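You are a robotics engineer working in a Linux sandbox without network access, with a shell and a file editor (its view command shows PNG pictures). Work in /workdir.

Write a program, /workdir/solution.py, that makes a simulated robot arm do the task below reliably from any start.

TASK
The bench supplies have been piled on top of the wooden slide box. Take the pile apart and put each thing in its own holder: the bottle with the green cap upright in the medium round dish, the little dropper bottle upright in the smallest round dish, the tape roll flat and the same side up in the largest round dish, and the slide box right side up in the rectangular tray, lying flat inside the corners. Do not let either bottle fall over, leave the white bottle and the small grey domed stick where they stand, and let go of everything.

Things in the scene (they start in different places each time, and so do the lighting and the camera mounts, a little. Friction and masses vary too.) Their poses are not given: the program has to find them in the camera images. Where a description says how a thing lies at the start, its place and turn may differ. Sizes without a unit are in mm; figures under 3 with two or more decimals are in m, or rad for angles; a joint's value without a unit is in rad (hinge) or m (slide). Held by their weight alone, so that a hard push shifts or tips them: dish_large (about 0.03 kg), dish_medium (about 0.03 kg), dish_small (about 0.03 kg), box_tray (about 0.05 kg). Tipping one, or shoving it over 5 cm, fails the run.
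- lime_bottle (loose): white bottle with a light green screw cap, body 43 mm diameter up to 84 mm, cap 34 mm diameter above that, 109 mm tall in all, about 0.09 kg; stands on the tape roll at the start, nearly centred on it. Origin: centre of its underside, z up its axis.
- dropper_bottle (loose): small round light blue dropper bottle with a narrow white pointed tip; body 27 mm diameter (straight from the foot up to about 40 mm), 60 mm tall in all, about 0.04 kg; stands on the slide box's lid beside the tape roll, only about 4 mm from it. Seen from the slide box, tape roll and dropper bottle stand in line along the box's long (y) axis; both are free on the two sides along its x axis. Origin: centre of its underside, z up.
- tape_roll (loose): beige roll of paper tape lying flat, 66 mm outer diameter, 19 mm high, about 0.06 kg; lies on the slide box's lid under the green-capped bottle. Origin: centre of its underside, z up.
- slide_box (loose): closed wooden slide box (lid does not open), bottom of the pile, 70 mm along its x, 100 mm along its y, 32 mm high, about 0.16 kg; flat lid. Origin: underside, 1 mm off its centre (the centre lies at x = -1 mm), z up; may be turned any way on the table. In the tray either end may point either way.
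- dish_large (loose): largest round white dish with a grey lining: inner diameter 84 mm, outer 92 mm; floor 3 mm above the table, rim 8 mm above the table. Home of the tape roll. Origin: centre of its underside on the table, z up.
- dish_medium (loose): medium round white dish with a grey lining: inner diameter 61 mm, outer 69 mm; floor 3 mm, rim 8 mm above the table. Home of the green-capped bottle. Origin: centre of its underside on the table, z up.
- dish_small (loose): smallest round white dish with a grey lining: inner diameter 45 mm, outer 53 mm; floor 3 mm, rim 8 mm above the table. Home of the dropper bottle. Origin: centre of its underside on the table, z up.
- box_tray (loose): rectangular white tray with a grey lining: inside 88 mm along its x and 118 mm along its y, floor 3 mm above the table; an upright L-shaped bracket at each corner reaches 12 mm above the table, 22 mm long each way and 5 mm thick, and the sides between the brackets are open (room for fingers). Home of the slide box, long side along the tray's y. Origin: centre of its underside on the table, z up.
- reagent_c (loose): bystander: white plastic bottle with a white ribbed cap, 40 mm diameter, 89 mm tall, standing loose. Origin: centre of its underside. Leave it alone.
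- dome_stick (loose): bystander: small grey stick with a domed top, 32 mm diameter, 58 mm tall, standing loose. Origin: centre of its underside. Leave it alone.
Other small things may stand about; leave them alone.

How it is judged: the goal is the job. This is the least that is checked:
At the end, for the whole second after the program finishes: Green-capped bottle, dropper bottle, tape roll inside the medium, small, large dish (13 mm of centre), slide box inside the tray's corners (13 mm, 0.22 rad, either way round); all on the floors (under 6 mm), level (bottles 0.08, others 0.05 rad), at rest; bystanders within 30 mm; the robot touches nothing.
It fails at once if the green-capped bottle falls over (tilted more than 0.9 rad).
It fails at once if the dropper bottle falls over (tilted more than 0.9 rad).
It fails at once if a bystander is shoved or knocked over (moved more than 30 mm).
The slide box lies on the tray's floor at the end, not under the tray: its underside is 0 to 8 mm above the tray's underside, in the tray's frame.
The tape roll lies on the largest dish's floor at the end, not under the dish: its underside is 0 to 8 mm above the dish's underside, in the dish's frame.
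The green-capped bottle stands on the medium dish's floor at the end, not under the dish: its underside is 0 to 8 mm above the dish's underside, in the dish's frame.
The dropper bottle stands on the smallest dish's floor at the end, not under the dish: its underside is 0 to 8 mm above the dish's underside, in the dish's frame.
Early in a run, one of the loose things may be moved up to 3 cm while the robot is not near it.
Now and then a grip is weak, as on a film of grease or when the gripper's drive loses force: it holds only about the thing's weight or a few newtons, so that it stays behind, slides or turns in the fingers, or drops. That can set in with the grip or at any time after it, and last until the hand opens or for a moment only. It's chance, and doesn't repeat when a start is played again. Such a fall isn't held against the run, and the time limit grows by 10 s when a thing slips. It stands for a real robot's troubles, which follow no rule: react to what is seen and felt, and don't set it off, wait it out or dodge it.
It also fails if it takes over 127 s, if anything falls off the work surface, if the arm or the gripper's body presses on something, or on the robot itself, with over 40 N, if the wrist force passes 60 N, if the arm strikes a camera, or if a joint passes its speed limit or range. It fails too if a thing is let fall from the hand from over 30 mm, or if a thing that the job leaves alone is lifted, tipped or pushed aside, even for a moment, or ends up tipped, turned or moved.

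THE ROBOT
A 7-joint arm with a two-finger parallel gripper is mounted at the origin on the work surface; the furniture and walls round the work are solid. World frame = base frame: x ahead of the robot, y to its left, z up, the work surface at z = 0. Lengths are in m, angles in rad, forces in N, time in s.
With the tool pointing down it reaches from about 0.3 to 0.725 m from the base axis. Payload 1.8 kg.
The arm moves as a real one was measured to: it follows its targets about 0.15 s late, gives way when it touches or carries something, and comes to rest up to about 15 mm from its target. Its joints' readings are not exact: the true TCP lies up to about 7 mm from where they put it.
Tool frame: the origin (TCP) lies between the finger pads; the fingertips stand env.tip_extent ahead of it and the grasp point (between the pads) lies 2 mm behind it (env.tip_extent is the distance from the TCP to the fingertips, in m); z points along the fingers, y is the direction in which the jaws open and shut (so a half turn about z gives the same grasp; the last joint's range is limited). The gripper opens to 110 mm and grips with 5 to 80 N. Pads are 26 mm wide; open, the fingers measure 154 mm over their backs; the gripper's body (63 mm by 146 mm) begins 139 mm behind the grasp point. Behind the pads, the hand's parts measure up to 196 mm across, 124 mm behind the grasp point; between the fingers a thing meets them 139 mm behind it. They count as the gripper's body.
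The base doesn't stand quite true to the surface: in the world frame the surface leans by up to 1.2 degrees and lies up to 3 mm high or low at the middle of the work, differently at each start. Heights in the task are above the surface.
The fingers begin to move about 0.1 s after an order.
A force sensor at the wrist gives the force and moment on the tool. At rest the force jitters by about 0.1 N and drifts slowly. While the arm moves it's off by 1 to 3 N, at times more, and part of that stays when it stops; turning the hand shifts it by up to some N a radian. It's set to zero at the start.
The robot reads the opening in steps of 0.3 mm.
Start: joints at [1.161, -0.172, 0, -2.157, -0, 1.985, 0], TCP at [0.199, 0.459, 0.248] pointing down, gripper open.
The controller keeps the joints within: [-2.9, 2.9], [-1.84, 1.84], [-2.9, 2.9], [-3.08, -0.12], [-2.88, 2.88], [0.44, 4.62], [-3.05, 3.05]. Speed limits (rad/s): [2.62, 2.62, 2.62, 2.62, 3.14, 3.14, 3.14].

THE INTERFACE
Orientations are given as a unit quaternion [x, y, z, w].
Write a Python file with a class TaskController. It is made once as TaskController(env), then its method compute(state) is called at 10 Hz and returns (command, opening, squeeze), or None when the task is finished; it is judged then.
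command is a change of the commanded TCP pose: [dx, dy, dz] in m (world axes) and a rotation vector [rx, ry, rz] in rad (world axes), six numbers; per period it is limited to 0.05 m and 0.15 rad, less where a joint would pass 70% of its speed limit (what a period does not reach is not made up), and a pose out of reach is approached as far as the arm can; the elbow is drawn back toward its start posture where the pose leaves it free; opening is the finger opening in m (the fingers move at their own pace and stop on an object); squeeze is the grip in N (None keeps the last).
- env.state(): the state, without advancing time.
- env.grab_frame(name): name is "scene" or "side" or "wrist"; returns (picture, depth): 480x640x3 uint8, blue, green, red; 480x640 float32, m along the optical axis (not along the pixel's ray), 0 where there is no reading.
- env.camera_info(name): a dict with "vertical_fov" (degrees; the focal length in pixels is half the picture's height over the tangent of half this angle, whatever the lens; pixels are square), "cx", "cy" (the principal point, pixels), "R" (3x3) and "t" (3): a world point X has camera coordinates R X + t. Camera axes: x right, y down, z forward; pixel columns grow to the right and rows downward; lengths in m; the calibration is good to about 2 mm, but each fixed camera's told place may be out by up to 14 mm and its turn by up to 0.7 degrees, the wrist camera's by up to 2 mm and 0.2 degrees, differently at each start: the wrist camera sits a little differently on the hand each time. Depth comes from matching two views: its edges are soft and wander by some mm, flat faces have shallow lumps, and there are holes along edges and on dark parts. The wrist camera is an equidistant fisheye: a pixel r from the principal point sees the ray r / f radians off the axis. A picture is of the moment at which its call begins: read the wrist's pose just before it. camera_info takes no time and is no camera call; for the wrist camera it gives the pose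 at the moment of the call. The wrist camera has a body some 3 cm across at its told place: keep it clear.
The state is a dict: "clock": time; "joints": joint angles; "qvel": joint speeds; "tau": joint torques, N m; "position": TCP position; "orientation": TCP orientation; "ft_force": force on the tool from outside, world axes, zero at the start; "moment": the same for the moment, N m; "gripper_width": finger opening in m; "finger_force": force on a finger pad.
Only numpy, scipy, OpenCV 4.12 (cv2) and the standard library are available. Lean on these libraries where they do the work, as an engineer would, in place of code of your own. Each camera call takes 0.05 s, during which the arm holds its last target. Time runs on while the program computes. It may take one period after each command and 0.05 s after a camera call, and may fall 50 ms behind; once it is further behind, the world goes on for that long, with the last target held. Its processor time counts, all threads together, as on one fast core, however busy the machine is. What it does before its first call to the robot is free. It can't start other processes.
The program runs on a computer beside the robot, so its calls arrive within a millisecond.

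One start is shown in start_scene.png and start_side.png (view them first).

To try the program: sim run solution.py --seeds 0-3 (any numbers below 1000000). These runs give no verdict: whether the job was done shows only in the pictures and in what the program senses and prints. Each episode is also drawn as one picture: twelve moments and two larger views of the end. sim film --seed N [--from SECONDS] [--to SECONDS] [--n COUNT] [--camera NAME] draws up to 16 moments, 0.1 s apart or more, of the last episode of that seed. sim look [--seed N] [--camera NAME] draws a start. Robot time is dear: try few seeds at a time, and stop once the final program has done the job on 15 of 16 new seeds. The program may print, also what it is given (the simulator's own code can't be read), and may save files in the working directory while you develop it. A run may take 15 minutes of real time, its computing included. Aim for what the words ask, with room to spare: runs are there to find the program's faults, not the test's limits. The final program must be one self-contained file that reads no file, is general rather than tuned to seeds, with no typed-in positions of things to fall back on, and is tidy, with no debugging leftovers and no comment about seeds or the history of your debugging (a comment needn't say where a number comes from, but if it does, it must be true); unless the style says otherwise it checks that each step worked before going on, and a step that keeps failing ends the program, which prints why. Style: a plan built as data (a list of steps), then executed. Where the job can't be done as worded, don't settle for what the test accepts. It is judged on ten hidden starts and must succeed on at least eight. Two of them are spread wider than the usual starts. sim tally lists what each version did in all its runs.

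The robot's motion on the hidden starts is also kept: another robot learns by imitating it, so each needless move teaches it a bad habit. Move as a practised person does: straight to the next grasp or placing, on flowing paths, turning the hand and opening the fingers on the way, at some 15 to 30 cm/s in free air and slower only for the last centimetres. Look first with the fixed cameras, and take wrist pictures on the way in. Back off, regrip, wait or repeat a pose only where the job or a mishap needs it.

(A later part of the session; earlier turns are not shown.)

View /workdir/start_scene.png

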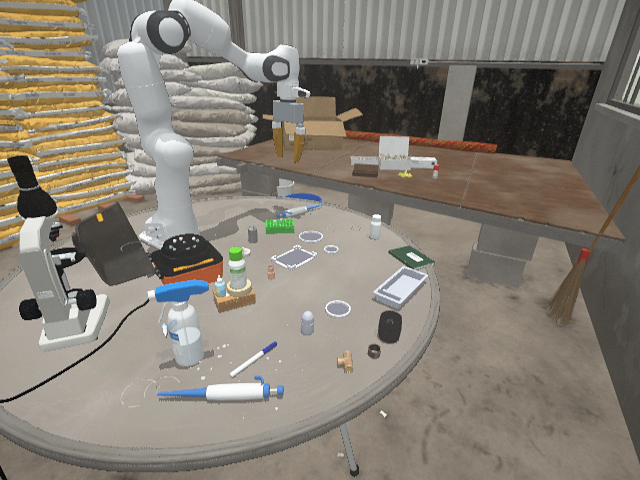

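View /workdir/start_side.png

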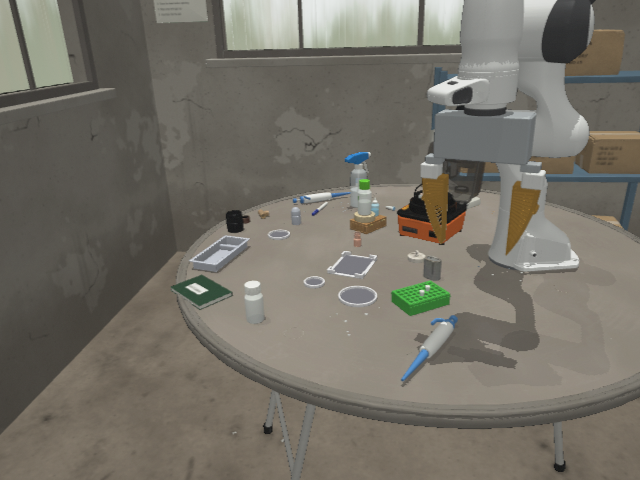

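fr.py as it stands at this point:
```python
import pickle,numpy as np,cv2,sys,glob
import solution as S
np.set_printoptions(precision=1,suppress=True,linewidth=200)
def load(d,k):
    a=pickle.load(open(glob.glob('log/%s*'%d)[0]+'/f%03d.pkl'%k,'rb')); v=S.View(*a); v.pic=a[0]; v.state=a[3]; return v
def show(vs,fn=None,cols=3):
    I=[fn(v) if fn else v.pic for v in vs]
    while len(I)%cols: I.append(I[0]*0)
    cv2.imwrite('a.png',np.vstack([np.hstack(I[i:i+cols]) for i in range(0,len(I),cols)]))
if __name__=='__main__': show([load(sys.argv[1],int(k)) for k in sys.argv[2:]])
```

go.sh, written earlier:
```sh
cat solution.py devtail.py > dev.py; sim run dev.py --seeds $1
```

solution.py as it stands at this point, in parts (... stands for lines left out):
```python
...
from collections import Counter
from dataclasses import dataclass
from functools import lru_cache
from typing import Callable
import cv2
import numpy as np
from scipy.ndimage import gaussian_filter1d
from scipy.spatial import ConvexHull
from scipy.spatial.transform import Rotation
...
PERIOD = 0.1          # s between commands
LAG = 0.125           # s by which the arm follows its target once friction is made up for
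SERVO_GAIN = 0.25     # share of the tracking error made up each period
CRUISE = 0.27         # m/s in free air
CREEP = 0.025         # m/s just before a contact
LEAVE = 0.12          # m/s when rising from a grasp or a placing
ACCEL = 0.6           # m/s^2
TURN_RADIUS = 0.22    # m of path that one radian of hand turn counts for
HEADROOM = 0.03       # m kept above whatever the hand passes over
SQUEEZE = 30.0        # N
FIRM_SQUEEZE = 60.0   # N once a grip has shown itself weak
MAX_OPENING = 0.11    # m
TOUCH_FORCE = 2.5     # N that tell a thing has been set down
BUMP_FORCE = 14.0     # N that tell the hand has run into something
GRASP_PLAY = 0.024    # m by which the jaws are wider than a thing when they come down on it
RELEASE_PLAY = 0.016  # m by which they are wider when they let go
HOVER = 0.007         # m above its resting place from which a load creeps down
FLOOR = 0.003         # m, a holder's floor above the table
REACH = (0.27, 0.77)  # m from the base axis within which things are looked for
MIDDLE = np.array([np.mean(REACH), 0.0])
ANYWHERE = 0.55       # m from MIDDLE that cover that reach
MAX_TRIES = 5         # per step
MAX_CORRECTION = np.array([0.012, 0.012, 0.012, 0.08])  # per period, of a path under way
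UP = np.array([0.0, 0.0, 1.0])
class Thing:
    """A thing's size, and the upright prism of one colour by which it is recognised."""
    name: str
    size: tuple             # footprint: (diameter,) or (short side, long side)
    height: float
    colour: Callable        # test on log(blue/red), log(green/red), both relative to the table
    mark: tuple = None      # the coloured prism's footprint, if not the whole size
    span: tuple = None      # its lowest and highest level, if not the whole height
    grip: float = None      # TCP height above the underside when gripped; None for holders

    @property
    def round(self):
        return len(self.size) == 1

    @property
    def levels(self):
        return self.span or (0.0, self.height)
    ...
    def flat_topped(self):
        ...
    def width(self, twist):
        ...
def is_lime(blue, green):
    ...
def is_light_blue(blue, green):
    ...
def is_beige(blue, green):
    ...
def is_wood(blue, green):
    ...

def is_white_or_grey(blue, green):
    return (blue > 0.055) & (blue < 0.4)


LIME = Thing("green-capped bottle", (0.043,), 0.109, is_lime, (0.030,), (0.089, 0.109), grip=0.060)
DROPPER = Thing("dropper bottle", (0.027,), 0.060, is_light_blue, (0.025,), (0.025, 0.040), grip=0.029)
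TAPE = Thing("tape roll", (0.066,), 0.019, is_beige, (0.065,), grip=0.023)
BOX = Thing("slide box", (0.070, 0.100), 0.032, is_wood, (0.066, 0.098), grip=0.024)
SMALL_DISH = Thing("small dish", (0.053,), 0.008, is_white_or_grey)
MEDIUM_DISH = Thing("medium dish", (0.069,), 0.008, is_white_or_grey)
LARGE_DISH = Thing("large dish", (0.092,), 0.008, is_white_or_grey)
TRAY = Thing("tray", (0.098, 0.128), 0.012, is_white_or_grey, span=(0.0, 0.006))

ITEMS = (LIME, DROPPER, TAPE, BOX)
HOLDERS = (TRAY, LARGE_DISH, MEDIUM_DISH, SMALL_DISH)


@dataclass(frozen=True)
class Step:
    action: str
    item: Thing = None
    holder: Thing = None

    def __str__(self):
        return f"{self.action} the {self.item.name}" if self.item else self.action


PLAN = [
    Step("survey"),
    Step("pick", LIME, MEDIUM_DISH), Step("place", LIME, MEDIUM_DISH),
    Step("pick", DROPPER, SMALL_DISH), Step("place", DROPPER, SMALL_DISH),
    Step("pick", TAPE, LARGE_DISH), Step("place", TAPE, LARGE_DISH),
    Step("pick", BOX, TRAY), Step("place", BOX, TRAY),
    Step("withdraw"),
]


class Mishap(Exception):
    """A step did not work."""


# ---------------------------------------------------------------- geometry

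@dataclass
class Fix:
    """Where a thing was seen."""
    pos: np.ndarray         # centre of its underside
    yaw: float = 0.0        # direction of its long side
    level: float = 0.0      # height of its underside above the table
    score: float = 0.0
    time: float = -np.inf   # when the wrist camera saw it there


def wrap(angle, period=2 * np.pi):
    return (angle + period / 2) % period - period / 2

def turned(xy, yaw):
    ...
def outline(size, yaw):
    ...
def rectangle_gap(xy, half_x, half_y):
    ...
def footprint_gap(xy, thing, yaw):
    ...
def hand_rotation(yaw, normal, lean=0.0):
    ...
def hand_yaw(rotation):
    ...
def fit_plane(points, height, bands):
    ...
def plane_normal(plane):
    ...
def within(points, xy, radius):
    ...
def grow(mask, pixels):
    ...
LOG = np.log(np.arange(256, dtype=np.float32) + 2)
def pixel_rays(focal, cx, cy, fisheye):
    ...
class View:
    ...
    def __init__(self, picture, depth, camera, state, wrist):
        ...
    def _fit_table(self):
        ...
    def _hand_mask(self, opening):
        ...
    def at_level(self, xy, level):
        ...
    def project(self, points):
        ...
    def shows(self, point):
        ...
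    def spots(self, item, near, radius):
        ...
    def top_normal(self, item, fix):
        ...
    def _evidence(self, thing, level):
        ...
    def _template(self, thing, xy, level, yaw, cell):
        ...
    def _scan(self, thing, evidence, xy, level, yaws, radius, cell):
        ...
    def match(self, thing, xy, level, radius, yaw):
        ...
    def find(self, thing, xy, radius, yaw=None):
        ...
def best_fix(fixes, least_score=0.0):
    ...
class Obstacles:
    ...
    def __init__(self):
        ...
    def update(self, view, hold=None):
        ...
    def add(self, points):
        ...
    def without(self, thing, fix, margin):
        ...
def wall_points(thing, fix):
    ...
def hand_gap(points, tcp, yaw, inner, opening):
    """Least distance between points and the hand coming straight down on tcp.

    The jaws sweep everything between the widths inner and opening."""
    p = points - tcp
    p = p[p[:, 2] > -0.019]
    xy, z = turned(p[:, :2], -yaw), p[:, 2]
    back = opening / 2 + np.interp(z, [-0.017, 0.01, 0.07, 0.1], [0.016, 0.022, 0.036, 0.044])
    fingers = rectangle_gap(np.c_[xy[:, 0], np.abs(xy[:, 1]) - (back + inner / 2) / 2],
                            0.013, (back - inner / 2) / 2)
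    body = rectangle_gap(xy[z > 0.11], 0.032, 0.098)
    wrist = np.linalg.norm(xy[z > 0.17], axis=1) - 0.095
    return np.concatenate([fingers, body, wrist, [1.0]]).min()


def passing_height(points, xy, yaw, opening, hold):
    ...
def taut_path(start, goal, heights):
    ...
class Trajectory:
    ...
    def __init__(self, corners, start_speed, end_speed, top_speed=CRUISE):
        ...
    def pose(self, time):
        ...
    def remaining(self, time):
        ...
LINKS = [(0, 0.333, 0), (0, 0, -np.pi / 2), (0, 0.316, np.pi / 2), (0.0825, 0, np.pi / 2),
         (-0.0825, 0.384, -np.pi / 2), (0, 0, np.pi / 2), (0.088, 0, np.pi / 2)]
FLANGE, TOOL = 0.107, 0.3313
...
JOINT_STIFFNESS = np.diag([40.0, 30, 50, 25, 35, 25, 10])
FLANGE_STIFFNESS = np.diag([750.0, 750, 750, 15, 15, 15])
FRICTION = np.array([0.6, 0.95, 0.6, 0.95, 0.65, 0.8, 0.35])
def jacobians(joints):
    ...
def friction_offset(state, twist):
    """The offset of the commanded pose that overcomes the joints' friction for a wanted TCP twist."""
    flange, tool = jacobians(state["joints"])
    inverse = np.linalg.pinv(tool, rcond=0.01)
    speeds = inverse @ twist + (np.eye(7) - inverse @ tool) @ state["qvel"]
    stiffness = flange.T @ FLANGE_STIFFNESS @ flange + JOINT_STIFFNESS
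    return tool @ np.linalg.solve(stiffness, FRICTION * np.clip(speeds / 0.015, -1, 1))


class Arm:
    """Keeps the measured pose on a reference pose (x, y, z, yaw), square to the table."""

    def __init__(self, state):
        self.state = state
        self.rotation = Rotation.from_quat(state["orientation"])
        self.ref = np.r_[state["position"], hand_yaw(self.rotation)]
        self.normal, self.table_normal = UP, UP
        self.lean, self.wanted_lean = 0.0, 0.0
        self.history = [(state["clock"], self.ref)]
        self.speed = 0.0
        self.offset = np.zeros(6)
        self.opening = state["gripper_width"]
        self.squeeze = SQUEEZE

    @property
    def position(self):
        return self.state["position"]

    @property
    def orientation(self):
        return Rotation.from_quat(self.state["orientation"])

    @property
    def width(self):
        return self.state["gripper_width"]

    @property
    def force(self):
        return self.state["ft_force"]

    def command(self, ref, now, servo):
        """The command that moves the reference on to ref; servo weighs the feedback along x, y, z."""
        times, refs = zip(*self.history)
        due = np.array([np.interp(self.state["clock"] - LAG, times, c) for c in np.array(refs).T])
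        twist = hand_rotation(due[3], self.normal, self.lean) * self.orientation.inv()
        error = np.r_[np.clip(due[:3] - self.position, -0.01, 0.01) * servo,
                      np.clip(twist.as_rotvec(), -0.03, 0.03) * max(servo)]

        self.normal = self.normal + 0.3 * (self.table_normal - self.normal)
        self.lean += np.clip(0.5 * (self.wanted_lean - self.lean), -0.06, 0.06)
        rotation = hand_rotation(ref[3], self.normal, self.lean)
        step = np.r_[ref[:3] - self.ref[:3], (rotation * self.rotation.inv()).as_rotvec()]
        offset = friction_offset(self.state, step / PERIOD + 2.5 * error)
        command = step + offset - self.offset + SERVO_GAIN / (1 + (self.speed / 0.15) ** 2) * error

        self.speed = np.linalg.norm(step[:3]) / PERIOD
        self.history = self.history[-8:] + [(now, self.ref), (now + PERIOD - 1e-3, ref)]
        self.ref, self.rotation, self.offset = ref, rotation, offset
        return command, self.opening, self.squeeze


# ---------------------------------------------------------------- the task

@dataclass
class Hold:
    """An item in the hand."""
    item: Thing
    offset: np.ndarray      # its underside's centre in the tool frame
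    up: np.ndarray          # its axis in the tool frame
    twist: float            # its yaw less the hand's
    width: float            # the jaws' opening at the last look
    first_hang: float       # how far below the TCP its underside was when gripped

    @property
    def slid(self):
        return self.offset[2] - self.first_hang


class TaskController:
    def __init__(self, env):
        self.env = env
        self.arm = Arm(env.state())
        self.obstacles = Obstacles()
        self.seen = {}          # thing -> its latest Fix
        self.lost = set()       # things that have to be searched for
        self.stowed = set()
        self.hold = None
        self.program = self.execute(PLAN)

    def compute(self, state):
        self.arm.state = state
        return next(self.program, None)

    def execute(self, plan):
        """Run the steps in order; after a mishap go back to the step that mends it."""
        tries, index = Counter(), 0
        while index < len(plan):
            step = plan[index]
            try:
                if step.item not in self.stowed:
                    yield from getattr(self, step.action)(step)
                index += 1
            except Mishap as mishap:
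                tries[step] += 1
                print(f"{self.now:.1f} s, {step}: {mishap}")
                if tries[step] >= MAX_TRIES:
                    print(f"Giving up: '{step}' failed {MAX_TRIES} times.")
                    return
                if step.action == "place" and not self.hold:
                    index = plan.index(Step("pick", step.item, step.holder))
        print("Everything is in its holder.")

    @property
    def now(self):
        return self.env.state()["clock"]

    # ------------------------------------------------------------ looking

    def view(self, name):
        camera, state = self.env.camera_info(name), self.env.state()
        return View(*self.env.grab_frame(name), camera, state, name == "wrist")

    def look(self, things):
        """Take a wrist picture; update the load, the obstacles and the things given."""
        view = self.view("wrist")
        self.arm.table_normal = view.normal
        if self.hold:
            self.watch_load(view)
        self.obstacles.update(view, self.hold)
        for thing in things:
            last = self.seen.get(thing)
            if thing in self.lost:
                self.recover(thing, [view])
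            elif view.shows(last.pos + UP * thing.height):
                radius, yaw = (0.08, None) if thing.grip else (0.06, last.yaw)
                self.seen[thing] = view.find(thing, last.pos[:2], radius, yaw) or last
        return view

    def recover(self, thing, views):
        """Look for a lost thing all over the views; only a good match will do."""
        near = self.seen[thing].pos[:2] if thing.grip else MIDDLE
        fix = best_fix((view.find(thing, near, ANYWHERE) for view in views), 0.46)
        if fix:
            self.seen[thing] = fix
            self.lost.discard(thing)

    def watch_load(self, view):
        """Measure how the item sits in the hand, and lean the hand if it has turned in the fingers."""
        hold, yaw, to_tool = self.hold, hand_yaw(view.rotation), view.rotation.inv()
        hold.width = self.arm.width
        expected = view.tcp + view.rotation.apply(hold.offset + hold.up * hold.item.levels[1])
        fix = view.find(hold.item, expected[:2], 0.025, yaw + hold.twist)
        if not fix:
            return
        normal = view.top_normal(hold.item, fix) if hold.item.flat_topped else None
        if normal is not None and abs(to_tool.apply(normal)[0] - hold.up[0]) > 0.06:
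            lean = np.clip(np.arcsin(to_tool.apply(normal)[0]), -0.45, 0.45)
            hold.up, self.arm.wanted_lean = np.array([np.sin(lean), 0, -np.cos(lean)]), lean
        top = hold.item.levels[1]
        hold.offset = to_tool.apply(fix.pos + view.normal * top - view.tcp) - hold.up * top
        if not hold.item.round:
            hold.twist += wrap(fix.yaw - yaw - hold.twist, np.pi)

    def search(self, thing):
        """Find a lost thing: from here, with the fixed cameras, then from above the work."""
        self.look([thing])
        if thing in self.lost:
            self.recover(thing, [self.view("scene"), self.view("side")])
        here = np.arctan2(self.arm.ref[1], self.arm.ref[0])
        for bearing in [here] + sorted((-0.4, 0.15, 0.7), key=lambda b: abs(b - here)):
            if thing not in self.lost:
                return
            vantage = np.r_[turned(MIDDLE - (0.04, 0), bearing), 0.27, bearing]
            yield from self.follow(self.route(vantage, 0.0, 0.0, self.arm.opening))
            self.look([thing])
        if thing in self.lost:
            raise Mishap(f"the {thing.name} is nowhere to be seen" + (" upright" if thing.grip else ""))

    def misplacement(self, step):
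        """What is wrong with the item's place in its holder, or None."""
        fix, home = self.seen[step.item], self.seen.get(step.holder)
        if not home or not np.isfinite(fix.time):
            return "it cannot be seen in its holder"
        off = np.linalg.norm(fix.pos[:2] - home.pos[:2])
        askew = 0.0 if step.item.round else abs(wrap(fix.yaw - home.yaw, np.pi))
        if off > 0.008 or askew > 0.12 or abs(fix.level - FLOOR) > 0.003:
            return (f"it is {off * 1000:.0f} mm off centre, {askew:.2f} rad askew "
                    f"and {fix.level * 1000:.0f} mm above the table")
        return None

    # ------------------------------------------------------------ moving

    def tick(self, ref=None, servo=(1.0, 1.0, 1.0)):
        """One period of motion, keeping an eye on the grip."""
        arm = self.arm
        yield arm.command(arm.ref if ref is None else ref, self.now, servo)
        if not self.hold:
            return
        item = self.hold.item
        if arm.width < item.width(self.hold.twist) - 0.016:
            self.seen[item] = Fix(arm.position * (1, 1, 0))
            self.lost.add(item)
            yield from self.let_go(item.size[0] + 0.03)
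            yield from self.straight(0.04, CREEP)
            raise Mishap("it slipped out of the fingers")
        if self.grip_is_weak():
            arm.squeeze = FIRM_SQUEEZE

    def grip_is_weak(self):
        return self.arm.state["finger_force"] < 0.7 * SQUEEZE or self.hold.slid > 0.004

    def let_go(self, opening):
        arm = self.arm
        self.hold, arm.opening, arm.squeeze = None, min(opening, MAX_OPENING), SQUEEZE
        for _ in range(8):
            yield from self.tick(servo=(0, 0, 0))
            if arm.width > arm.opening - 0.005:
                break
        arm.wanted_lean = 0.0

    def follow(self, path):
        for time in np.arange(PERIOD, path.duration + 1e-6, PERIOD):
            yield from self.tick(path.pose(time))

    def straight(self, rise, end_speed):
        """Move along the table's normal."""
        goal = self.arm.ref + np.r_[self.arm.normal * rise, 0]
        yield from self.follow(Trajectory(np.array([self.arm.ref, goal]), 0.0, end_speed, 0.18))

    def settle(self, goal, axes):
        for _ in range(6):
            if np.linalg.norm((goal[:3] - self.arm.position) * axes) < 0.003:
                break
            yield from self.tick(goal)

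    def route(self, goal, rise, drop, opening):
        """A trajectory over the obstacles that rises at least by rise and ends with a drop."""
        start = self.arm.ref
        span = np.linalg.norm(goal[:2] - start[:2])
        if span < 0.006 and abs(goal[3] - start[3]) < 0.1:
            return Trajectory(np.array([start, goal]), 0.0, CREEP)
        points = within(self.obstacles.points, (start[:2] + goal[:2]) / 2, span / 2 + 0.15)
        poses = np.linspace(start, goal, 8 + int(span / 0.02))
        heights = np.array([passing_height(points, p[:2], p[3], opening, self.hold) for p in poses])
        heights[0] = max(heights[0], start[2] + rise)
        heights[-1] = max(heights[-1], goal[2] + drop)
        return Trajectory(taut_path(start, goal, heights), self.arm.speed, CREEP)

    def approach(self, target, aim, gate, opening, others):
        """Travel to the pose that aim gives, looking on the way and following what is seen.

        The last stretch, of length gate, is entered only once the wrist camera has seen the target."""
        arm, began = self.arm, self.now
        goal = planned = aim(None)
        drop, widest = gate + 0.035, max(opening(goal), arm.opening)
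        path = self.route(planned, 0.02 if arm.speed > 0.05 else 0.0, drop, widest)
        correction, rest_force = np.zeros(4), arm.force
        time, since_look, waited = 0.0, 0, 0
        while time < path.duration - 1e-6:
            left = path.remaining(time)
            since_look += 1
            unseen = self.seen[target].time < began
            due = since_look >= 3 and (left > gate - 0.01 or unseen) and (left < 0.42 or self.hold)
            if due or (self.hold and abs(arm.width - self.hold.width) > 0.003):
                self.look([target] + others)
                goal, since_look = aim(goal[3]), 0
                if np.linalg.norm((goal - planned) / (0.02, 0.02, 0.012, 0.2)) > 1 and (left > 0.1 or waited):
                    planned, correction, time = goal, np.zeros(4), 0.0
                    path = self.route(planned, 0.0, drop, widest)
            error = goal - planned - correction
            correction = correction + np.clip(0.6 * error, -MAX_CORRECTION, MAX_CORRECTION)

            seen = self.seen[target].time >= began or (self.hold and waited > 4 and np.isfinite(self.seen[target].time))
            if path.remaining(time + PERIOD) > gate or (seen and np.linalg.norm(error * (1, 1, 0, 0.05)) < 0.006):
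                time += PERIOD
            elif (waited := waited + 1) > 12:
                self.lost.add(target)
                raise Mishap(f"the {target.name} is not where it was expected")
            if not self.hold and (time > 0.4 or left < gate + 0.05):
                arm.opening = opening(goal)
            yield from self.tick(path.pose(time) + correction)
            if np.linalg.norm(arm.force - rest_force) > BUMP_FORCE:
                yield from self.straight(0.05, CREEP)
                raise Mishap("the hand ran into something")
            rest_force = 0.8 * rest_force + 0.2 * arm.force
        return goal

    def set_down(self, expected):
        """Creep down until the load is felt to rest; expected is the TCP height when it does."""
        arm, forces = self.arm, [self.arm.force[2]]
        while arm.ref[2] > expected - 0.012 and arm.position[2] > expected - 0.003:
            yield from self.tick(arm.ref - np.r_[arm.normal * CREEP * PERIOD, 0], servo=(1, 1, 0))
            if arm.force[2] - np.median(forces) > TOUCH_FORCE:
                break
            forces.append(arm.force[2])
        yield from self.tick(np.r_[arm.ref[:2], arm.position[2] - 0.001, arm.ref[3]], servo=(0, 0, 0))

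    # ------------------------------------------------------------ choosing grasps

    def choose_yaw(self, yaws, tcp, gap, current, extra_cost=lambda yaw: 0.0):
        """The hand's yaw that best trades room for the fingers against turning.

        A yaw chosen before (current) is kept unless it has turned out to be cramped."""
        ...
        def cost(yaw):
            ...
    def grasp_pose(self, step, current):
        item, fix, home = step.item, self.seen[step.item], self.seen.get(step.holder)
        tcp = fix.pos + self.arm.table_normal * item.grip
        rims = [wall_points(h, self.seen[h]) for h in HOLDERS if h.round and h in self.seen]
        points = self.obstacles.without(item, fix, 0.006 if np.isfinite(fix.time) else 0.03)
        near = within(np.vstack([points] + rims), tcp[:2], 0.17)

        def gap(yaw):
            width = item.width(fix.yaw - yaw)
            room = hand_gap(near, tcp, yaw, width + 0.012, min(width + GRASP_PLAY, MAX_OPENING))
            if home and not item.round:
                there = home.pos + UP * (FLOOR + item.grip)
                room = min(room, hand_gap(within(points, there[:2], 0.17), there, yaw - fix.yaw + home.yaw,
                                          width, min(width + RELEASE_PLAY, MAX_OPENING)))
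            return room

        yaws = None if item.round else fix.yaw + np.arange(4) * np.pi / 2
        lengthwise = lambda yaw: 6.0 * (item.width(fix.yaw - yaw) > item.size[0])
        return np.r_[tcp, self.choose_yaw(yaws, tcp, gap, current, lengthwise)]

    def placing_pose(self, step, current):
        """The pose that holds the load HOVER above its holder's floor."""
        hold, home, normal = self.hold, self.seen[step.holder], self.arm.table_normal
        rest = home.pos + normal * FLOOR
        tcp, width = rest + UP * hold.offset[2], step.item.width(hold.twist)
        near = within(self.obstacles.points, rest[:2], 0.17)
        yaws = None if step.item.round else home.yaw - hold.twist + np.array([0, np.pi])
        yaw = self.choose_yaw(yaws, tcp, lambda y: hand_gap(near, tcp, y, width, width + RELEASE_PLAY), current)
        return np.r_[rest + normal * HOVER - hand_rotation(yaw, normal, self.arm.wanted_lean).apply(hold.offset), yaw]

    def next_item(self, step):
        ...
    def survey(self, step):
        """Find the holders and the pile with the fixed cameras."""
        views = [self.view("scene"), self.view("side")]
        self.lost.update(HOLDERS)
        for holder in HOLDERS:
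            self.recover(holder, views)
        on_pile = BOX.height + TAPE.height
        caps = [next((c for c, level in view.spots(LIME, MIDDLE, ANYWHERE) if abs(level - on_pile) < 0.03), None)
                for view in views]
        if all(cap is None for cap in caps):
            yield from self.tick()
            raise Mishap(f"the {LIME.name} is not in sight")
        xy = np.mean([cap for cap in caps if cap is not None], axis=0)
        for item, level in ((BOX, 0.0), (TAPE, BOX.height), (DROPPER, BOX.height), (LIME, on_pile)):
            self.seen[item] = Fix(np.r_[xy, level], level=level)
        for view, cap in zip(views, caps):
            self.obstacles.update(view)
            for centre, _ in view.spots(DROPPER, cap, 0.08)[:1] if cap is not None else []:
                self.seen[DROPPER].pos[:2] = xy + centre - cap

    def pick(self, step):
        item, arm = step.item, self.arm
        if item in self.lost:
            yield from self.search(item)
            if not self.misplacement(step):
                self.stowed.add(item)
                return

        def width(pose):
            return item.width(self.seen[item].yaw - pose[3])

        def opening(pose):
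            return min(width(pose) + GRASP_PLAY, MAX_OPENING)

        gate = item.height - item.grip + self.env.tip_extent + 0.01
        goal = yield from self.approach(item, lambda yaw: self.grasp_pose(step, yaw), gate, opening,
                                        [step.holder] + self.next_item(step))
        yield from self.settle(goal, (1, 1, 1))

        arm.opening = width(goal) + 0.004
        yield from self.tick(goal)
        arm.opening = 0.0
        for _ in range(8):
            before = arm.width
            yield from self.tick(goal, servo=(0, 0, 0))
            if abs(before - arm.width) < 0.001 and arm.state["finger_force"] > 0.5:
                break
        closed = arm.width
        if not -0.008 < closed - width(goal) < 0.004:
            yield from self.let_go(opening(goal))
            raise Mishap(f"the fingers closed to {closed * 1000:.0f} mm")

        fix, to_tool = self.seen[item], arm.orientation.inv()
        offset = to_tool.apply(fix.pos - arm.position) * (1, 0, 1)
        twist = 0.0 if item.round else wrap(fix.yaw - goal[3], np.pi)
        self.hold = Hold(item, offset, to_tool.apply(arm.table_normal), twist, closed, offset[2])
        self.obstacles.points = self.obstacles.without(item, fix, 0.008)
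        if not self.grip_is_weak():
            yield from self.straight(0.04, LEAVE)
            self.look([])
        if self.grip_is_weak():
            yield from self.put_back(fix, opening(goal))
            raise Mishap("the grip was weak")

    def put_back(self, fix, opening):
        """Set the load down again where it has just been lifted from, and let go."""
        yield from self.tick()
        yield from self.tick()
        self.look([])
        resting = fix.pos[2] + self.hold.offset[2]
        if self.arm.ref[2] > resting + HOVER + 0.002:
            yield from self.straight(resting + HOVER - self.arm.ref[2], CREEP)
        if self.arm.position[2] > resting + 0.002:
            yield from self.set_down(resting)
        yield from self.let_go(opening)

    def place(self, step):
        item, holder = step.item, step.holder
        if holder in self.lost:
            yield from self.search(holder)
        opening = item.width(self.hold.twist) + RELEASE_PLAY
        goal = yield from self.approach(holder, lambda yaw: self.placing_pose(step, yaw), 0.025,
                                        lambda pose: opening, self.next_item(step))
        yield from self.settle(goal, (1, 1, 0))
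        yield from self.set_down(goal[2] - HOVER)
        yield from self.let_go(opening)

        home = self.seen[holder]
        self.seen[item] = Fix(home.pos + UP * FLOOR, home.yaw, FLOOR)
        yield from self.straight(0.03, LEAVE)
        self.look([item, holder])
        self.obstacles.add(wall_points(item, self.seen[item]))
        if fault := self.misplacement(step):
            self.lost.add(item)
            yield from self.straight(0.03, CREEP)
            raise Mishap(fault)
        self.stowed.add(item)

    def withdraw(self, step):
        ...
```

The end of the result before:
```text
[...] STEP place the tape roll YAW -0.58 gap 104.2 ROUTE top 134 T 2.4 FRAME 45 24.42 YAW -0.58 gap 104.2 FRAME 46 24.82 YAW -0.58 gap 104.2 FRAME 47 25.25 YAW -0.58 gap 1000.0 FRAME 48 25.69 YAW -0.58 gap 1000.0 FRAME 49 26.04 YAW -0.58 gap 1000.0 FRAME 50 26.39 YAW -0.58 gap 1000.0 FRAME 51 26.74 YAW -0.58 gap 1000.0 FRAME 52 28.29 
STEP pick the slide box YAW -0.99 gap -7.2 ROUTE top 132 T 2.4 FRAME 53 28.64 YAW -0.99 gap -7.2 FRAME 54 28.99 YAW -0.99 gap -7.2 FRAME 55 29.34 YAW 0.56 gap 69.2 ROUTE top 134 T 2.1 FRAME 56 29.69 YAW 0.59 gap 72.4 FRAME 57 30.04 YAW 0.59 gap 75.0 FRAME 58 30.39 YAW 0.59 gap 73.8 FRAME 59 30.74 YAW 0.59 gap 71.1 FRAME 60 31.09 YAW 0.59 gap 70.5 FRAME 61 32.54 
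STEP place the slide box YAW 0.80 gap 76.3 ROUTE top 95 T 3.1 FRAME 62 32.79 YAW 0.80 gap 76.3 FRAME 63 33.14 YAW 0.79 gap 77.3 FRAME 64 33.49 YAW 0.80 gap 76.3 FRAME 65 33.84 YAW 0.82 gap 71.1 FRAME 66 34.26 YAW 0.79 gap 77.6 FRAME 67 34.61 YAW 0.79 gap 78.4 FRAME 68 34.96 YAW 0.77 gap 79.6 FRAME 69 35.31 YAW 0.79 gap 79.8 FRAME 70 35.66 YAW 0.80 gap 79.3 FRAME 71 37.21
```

```bash
cd /workdir; grep -E 'FRAME|SEE (tape|slide)' log/48*/log.txt | sed -n '30,135p' | cut -c1-100 | tr '\n' ' ' | sed 's/FRAME/\nFRAME/g;s/  */ /g'; python3 - <<'E'
from fr import *
O=S.Obstacles();I=[]
for k in range(56):
    v=load('48',k);O.update(v)
    if k in(5,20,35,36,38,53):
        p=O.points;p=p[np.argsort(p[:,2])];im=np.zeros((480,640,3),'u1')
        for x,y,z in p:
            cv2.circle(im,(int((x-.44)*2500+320),int(240-(y-.44)*2500)),3,cv2.applyColorMap(np.uint8([[min(255,z/.17*255)]]),cv2.COLORMAP_TURBO)[0,0].tolist(),-1)
        I+= [v.pic,im]
cv2.imwrite('a.png',cv2.resize(np.vstack([np.hstack(I[i:i+4]) for i in (0,4,8)]),None,fx=.75,fy=.75))
E
```

View /workdir/a.png

```text
 
FRAME 23 wrist 12.74 SEE tape roll new [444.6 447.8 28.2] yaw 0.00 lvl 32.9 sc 0.78 
FRAME 24 wrist 13.09 SEE tape roll new [445.2 447.5 28.3] yaw 0.00 lvl 33.0 sc 0.83 
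FRAME 25 wrist 13.44 SEE tape roll OLD [445.2 447.5 28.3] yaw 0.00 lvl 33.0 sc 0.83 
FRAME 26 wrist 13.79 SEE tape roll OLD [445.2 447.5 28.3] yaw 0.00 lvl 33.0 sc 0.83 
FRAME 27 wrist 14.14 SEE tape roll OLD [445.2 447.5 28.3] yaw 0.00 lvl 33.0 sc 0.83 
FRAME 28 wrist 14.49 SEE tape roll OLD [445.2 447.5 28.3] yaw 0.00 lvl 33.0 sc 0.83 
FRAME 29 wrist 14.84 SEE tape roll OLD [445.2 447.5 28.3] yaw 0.00 lvl 33.0 sc 0.83 
FRAME 30 wrist 15.19 SEE tape roll OLD [445.2 447.5 28.3] yaw 0.00 lvl 33.0 sc 0.83 
FRAME 31 wrist 15.54 SEE tape roll OLD [445.2 447.5 28.3] yaw 0.00 lvl 33.0 sc 0.83 
FRAME 32 wrist 15.89 SEE tape roll OLD [445.2 447.5 28.3] yaw 0.00 lvl 33.0 sc 0.83 
FRAME 33 wrist 17.44 
FRAME 34 wrist 18.99 SEE tape roll OLD [445.2 447.5 28.3] yaw 0.00 lvl 33.0 sc 0.83 SEE slide box OLD [437.7 448.5 0. ] yaw 0.00 lvl 0.0 sc 0.00 
FRAME 35 wrist 19.34 SEE tape roll new [442.8 450.7 27.8] yaw 0.00 lvl 32.8 sc 0.50 SEE slide box new [452.7 434.2 -1.1] yaw 2.15 lvl 3.7 sc 0.45 
FRAME 36 wrist 19.77 SEE tape roll new [443.5 448.8 27.8] yaw 0.00 lvl 32.9 sc 0.66 SEE slide box new [454.6 434.7 -2.5] yaw 2.15 lvl 2.3 sc 0.59 
FRAME 37 wrist 20.18 SEE tape roll new [443.3 449.4 27.8] yaw 0.00 lvl 32.9 sc 0.68 SEE slide box new [453.3 434.7 -1.9] yaw 2.15 lvl 3.0 sc 0.53 
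FRAME 38 wrist 20.57 SEE tape roll new [443.2 450.1 27.7] yaw 0.00 lvl 32.8 sc 0.66 SEE slide box new [452.5 435.1 -2.9] yaw 2.15 lvl 1.9 sc 0.47 
FRAME 39 wrist 20.99 SEE tape roll new [441.9 450.6 27.7] yaw 0.00 lvl 32.9 sc 0.56 SEE slide box new [451.6 436.7 -3.2] yaw 2.15 lvl 1.7 sc 0.43 
FRAME 40 wrist 21.41 SEE tape roll new [442.4 449.7 27.8] yaw 0.00 lvl 32.8 sc 0.69 SEE slide box new [452.6 435.7 -3.1] yaw 2.13 lvl 1.6 sc 0.49 
FRAME 41 wrist 21.85 SEE tape roll new [442.2 450.1 28. ] yaw 0.00 lvl 32.9 sc 0.70 SEE slide box new [452.7 436.6 -2.3] yaw 2.13 lvl 2.4 sc 0.50 
FRAME 42 wrist 22.29 SEE tape roll new [441.9 450. 28. ] yaw 0.00 lvl 33.0 sc 0.86 SEE slide box new [451.1 435.6 -3.4] yaw 2.13 lvl 1.3 sc 0.51 
FRAME 43 wrist 22.73 SEE tape roll new [441.9 449.6 28. ] yaw 0.00 lvl 32.9 sc 0.87 SEE slide box new [451.6 435.1 -3.5] yaw 2.15 lvl 1.1 sc 0.51 
FRAME 44 wrist 24.17 
FRAME 45 wrist 24.42 SEE slide box new [452.5 435.8 -3.3] yaw 2.13 lvl 1.1 sc 0.40 
FRAME 46 wrist 24.82 SEE slide box new [454.1 434.7 -3.1] yaw 2.13 lvl 1.3 sc 0.37 
FRAME 47 wrist 25.25 SEE slide box new [450. 432.4 -6.2] yaw 2.16 lvl -1.4 sc 0.30 
FRAME 48 wrist 25.69 SEE slide box new [473.4 426.8 -3.8] yaw 0.58 lvl 0.9 sc 0.24 
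FRAME 49 wrist 26.04 SEE slide box OLD [473.4 426.8 -3.8] yaw 0.58 lvl 0.9 sc 0.24 
FRAME 50 wrist 26.39 SEE slide box OLD [473.4 426.8 -3.8] yaw 0.58 lvl 0.9 sc 0.24 
FRAME 51 wrist 26.74 SEE slide box OLD [473.4 426.8 -3.8] yaw 0.58 lvl 0.9 sc 0.24 
FRAME 52 wrist 28.29 SEE tape roll new [606.6 127.7 2.3] yaw 0.00 lvl 3.5 sc 0.89 
FRAME 53 wrist 28.64 SEE slide box OLD [473.4 426.8 -3.8] yaw 0.58 lvl 0.9 sc 0.24 
FRAME 54 wrist 28.99 SEE slide box OLD [473.4 426.8 -3.8] yaw 0.58 lvl 0.9 sc 0.24 
FRAME 55 wrist 29.34 SEE slide box new [452.2 438.3 -4.6] yaw 2.13 lvl 0.7 sc 0.32 
FRAME 56 wrist 29.69 SEE slide box new [450.9 433.9 -4.1] yaw 2.16 lvl 0.9 sc 0.60 
FRAME 57 wrist 30.04 SEE slide box new [448.3 433.8 -4. ] yaw 2.16 lvl 1.0 sc 0.60 
FRAME 58 wrist 30.39 SEE slide box new [449.5 434.4 -3.8] yaw 2.16 lvl 1.0 sc 0.58 
FRAME 59 wrist 30.74 SEE slide box new [452.2 434.8 -3.6] yaw 2.16 lvl 1.0 sc 0.68 
FRAME 60 wrist 31.09 SEE slide box new [452.9 434.6 -3.7] yaw 2.16 lvl 1.0 sc 0.82 
FRAME 61 wrist 32.54 
FRAME 62 wrist 32.79 
FRAME 63 wrist 33.14 
FRAME 64 wrist 33.49 
FRAME 65 wrist 33.84 
FRAME 66 wrist 34.26 
FRAME 67 wrist 34.61 
FRAME 68 wrist 34.96 
FRAME 69 wrist 35.31 
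FRAME 70 wrist 35.66 
FRAME 71 wrist 37.21 SEE slide box new [ 661.5 -129. 5.4] yaw 2.34 lvl 4.1 sc 0.75
```

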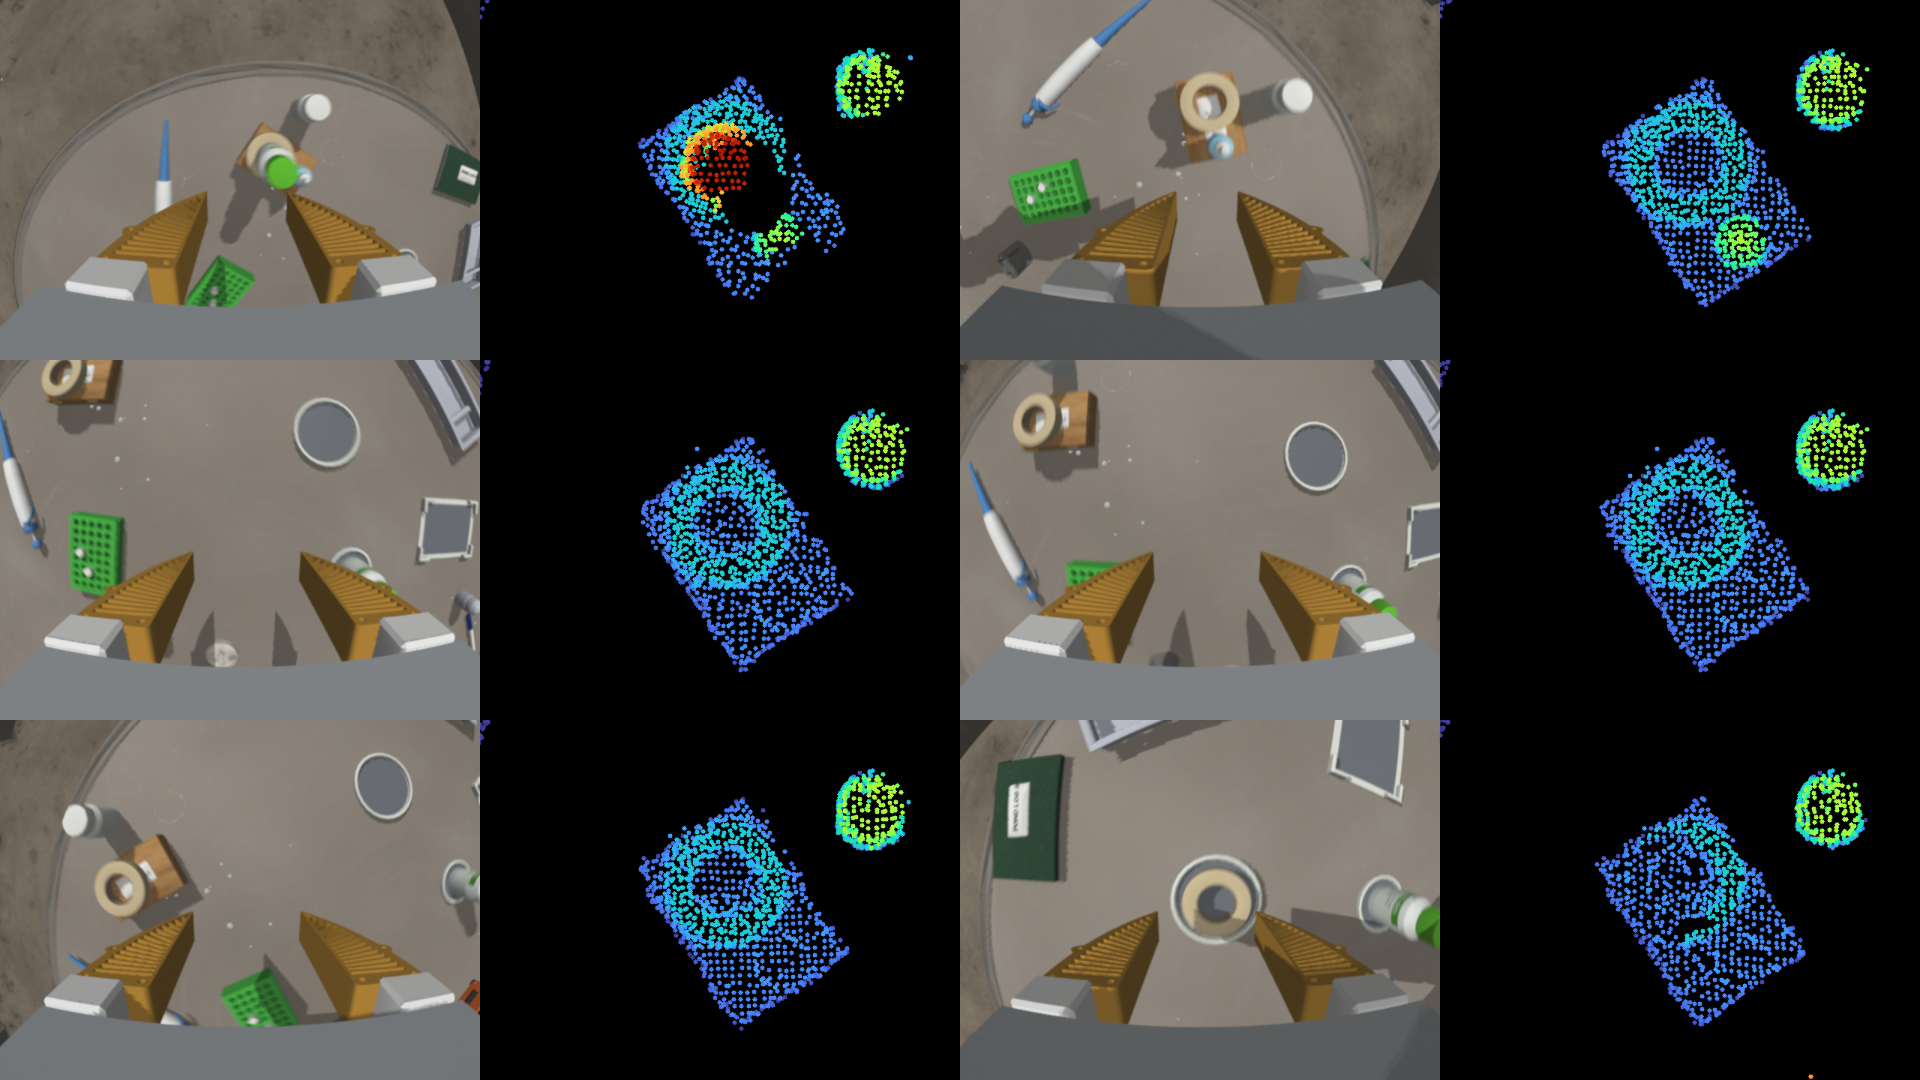

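```bash
cd /workdir; python3 - <<'E'
s=open('solution.py').read()
def R(a,b):
    global s
    assert s.count(a)==1,a
    s=s.replace(a,b)
def B(a,b,new):
    global s
    i=s.index(a); j=s.index(b,i) if b else len(s)
    s=s[:i]+new+s[j:]
R("RELEASE_PLAY = 0.016  # m by which they are wider when they let go\n","")
R("None for holders\n","None for holders\n    play: float = 0.016     # by how much the jaws are wider than it when they let go\n")
R("(0.065,), grip=0.023)","(0.065,), grip=0.024, play=0.008)")
R("min(width + RELEASE_PLAY, MAX_OPENING)","min(width + item.play, MAX_OPENING)")
R("width, width + RELEASE_PLAY), current)","width, opening), current)")
R("        near = within(self.obstacles.points, rest[:2], 0.17)\n","        opening = min(width + step.item.play, MAX_OPENING)\n        near = within(self.obstacles.points, rest[:2], 0.17)\n")
R("opening = item.width(self.hold.twist) + RELEASE_PLAY","opening = item.width(self.hold.twist) + item.play")
R("Least distance between points and the hand coming straight down on tcp.","Distance between points (two strays apart) and the hand coming straight down on tcp.")
R("p[:, 2] > -0.019]","p[:, 2] > -0.017]")
R("return np.concatenate([fingers, body, wrist, [1.0]]).min()","return np.partition(np.concatenate([fingers, body, wrist, np.ones(3)]), 2)[2]")
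R("0.006 if np.isfinite(fix.time) else 0.03)","0.15 * item.size[0] if np.isfinite(fix.time) else 0.03)")
R("6.0 * (item.width","3.5 * (item.width")
B("        for thing in things:\n            last","    def recover",'''        unconfirmed = [h for h in HOLDERS if h in self.seen and not self.seen[h].confirmed]
        for thing in dict.fromkeys(things + unconfirmed):
            if thing in self.lost:
                self.recover(thing, [view])
            elif view.shows(self.seen[thing].pos + UP * thing.height):
                self.track(thing, view)
        return view

    def track(self, thing, view):
        """Update a thing's fix.  A part of a rectangle fits two ways, so a known yaw is relied on."""
        last = self.seen[thing]
        if thing.grip is None:
            fix = view.find(thing, last.pos[:2], 0.06, last.yaw)
        elif thing.round or last.confirmed:
            fix = view.find(thing, last.pos[:2], 0.08, last.yaw)
        else:
            fix = best_fix([view.find(thing, last.pos[:2], 0.08)], 0.42)
        self.seen[thing] = fix or last

''')
R("    time: float = -np.inf   # when the wrist camera saw it there\n","""    time: float = -np.inf   # when the wrist camera saw it there

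    @property
    def confirmed(self):
        return np.isfinite(self.time)
""")
s=s.replace("np.isfinite(fix.time)","fix.confirmed").replace("np.isfinite(self.seen[target].time)","self.seen[target].confirmed")
R("""        fix = best_fix((view.find(thing, near, ANYWHERE) for view in views), 0.46)
        if fix:
""","""        fixes = [view.find(thing, near, ANYWHERE) for view in views]
        fix = best_fix(fixes, 0.46)
        if fix:
            agreeing = [f.pos for f in fixes if f and np.linalg.norm(f.pos[:2] - fix.pos[:2]) < 0.05]
            fix.pos = np.mean(agreeing, axis=0)
            if not fix.confirmed:
                fix.pos[2] = fix.level
""")
R("""            if arm.width > arm.opening - 0.005:
                break
""","""            if arm.width > arm.opening - 0.004:
                break
""")
B("    def follow(self","    def settle",'''    def follow(self, path, until=lambda: False):
        for time in np.arange(PERIOD, path.duration + 1e-6, PERIOD):
            if until():
                break
            yield from self.tick(path.pose(time))

    def straight(self, rise, end_speed, until=lambda: False):
        """Move along the table's normal."""
        goal = self.arm.ref + np.r_[self.arm.normal * rise, 0]
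        yield from self.follow(Trajectory(np.array([self.arm.ref, goal]), 0.0, end_speed, 0.18), until)

''')
R("time, since_look, waited = 0.0, 0, 0","time, since_look, waited = 0.0, 0 if path.remaining(0) > drop else 3, 0")
R("""            due = since_look >= 3 and (left > gate - 0.01 or unseen) and (left < 0.42 or self.hold)
""","""            pause = 2 if unseen and left < drop + 0.05 else 3
            due = since_look >= pause and (left > gate - 0.01 or unseen) and (left < 0.42 or self.hold)
""")
R("path = self.route(planned, 0.0, drop, widest)","path = self.route(planned, 0.0, np.clip(arm.ref[2] - goal[2], gate, drop), widest)")
B("    def set_down","    # ------------------------------------------------------------ choosing",'''    def set_down(self, lowest):
        """Creep down until the load is felt to rest, or until the TCP is at the height lowest.

        In a weak grip the load slides up the fingers without being felt; hence the limit."""
        arm, forces = self.arm, [self.arm.force[2]]
        while arm.ref[2] > lowest - 0.008 and arm.position[2] > lowest + CREEP * PERIOD / 2:
            yield from self.tick(arm.ref - np.r_[arm.normal * CREEP * PERIOD, 0], servo=(1, 1, 0))
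            if arm.force[2] - np.median(forces) > TOUCH_FORCE:
                break
            forces.append(arm.force[2])
        arm.ref_height(max(arm.position[2] - 0.001, lowest))

''')
R("        arm.ref_height(max(arm.position[2] - 0.001, lowest))\n","        yield from self.tick(np.r_[arm.ref[:2], max(arm.position[2] - 0.001, lowest), arm.ref[3]], servo=(0, 0, 0))\n")
R("        yield from self.set_down(goal[2] - HOVER)\n","""        home = self.seen[holder]
        tips_on_rim = home.pos[2] + (holder.height if holder.round else FLOOR) + self.env.tip_extent
        yield from self.set_down(max(goal[2] - HOVER - 0.002, tips_on_rim + 0.001))
""")
R("""        home = self.seen[holder]
        self.seen[item] = Fix(""","""        self.seen[item] = Fix(""")
R("""        if not self.grip_is_weak():
            yield from self.straight(0.04, LEAVE)
            self.look([])
""","""        yield from self.straight(0.04, LEAVE, until=self.grip_is_weak)
        if not self.grip_is_weak():
            self.look([])
""")
B("        yield from self.tick()\n        yield from self.tick()\n        self.look([])","    def place",'''        arm, item = self.arm, self.hold.item
        if arm.ref[2] > fix.pos[2] + self.hold.first_hang + 0.007:
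            yield from self.tick()
            yield from self.tick()
            self.look([])
            resting = fix.pos[2] + self.hold.offset[2]
            if arm.ref[2] > resting + HOVER + 0.002:
                yield from self.straight(resting + HOVER - arm.ref[2], CREEP)
            yield from self.set_down(resting - 0.001)
        yield from self.let_go(opening)
        self.obstacles.add(wall_points(item, fix))

''')
open('solution.py','w').write(s)
E
sh go.sh 7-12
```

```text
seed 7: ran (31.81 s, 0.61 s of it while the program computed)
  peaks (forces smoothed over 0.04 s; joint_speed as a share of its limit): {'wrist_N': 6.77, 'joint_speed': 0.38}
  printed:
    LOG log/408189
    8.3 placed green-capped bottle off 1.4 lvl 3.8 dyaw 0.000 | pick: gap 1000 routes 1 top 247 tw 0.0 | place: gap 1000 routes 1 top 180
    15.7 placed dropper bottle off 1.3 lvl 3.3 dyaw 0.000 | pick: gap 11 routes 1 top 160 tw 0.0 | place: gap 58 routes 1 top 123
    22.6 placed tape roll off 1.1 lvl 3.7 dyaw 0.000 | pick: gap 1000 routes 1 top 117 tw 0.0 | place: gap 89 routes 1 top 119
    29.9 placed slide box off 1.2 lvl 4.2 dyaw -0.017 | pick: gap 64 routes 1 top 98 tw -0.0 | place: gap 59 routes 1 top 127
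    Everything is in its holder.
seed 8: ran (35.08 s, 1.53 s of it while the program computed)
  peaks (forces smoothed over 0.04 s; joint_speed as a share of its limit): {'wrist_N': 8.02, 'joint_speed': 0.39}
  printed:
    LOG log/25b31a
    8.9 placed green-capped bottle off 2.0 lvl 3.4 dyaw 0.000 | pick: gap 1000 routes 2 top 233 tw 0.0 | place: gap 1000 routes 1 top 181
    16.5 placed dropper bottle off 2.9 lvl 3.1 dyaw 0.000 | pick: gap 10 routes 1 top 161 tw 0.0 | place: gap 88 routes 1 top 121
    24.3 placed tape roll off 0.9 lvl 3.6 dyaw 0.000 | pick: gap 1000 routes 1 top 114 tw 0.0 | place: gap 29 routes 1 top 117
    33.2 placed slide box off 1.1 lvl 4.2 dyaw 0.017 | pick: gap 96 routes 1 top 130 tw 0.0 | place: gap 97 routes 1 top 91
    Everything is in its holder.
seed 9: ran (37.28 s, 0.83 s of it while the program computed)
  peaks (forces smoothed over 0.04 s; joint_speed as a share of its limit): {'wrist_N': 8.31, 'joint_speed': 0.38}
  printed:
    LOG log/a20951
    10.2 placed green-capped bottle off 1.7 lvl 3.1 dyaw 0.000 | pick: gap 111 routes 1 top 247 tw 0.0 | place: gap 87 routes 1 top 185
    18.4 placed dropper bottle off 1.7 lvl 2.2 dyaw 0.000 | pick: gap 10 routes 1 top 159 tw 0.0 | place: gap 84 routes 1 top 122
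    27.2 placed tape roll off 0.9 lvl 3.4 dyaw 0.000 | pick: gap 33 routes 1 top 117 tw 0.0 | place: gap 86 routes 1 top 121
    35.4 placed slide box off 1.0 lvl 4.0 dyaw 0.000 | pick: gap 33 routes 1 top 98 tw -0.0 | place: gap 85 routes 1 top 92
    Everything is in its holder.
seed 10: ran (31.09 s, 0.64 s of it while the program computed)
  peaks (forces smoothed over 0.04 s; joint_speed as a share of its limit): {'wrist_N': 7.89, 'joint_speed': 0.36}
  printed:
    LOG log/5ead55
    7.9 placed green-capped bottle off 1.4 lvl 3.2 dyaw 0.000 | pick: gap 1000 routes 1 top 247 tw 0.0 | place: gap 1000 routes 1 top 170
    15.1 placed dropper bottle off 1.1 lvl 2.5 dyaw 0.000 | pick: gap 10 routes 1 top 160 tw 0.0 | place: gap 103 routes 1 top 121
    21.8 placed tape roll off 1.7 lvl 3.5 dyaw 0.000 | pick: gap 95 routes 1 top 116 tw 0.0 | place: gap 75 routes 1 top 116
    29.2 placed slide box off 1.4 lvl 4.0 dyaw -0.035 | pick: gap 78 routes 1 top 95 tw 0.0 | place: gap 70 routes 1 top 167
    Everything is in its holder.
seed 11: ran (36.09 s, 0.59 s of it while the program computed)
  peaks (forces smoothed over 0.04 s; joint_speed as a share of its limit): {'wrist_N': 8.42, 'joint_speed': 0.26}
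  printed:
    LOG log/48e9df
    8.2 placed green-capped bottle off 1.9 lvl 3.2 dyaw 0.000 | pick: gap 1000 routes 1 top 247 tw 0.0 | place: gap 1000 routes 2 top 88
    17.7 placed dropper bottle off 0.8 lvl 2.4 dyaw 0.000 | pick: gap 5 routes 1 top 157 tw 0.0 | place: gap 70 routes 1 top 167
    26.1 placed tape roll off 2.6 lvl 3.5 dyaw 0.000 | pick: gap 50 routes 1 top 160 tw 0.0 | place: gap 1000 routes 1 top 109
    34.2 placed slide box off 2.1 lvl 4.1 dyaw 0.017 | pick: gap 70 routes 1 top 87 tw 1.6 | place: gap 86 routes 1 top 94
    Everything is in its holder.
seed 12: ran (32.46 s, 0.56 s of it while the program computed)
  peaks (forces smoothed over 0.04 s; joint_speed as a share of its limit): {'wrist_N': 7.55, 'joint_speed': 0.34}
  printed:
    LOG log/51a4f0
    8.0 placed green-capped bottle off 1.0 lvl 2.8 dyaw 0.000 | pick: gap 1000 routes 1 top 247 tw 0.0 | place: gap 1000 routes 1 top 172
    15.0 placed dropper bottle off 0.6 lvl 2.7 dyaw 0.000 | pick: gap 10 routes 1 top 167 tw 0.0 | place: gap 85 routes 1 top 124
    22.8 placed tape roll off 1.0 lvl 3.5 dyaw 0.000 | pick: gap 107 routes 1 top 118 tw 0.0 | place: gap 88 routes 1 top 122
    30.6 placed slide box off 0.2 lvl 3.9 dyaw 0.000 | pick: gap 40 routes 1 top 113 tw 0.0 | place: gap 39 routes 1 top 113
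    Everything is in its holder.
seed 7 drawn, picture: /workdir/pics/film_33_7.png
seed 8 drawn, picture: /workdir/pics/film_33_8.png
seed 9 drawn, picture: /workdir/pics/film_33_9.png
seed 10 drawn, picture: /workdir/pics/film_33_10.png
seed 11 drawn, picture: /workdir/pics/film_33_11.png
seed 12 drawn, picture: /workdir/pics/film_33_12.png
6 run
```

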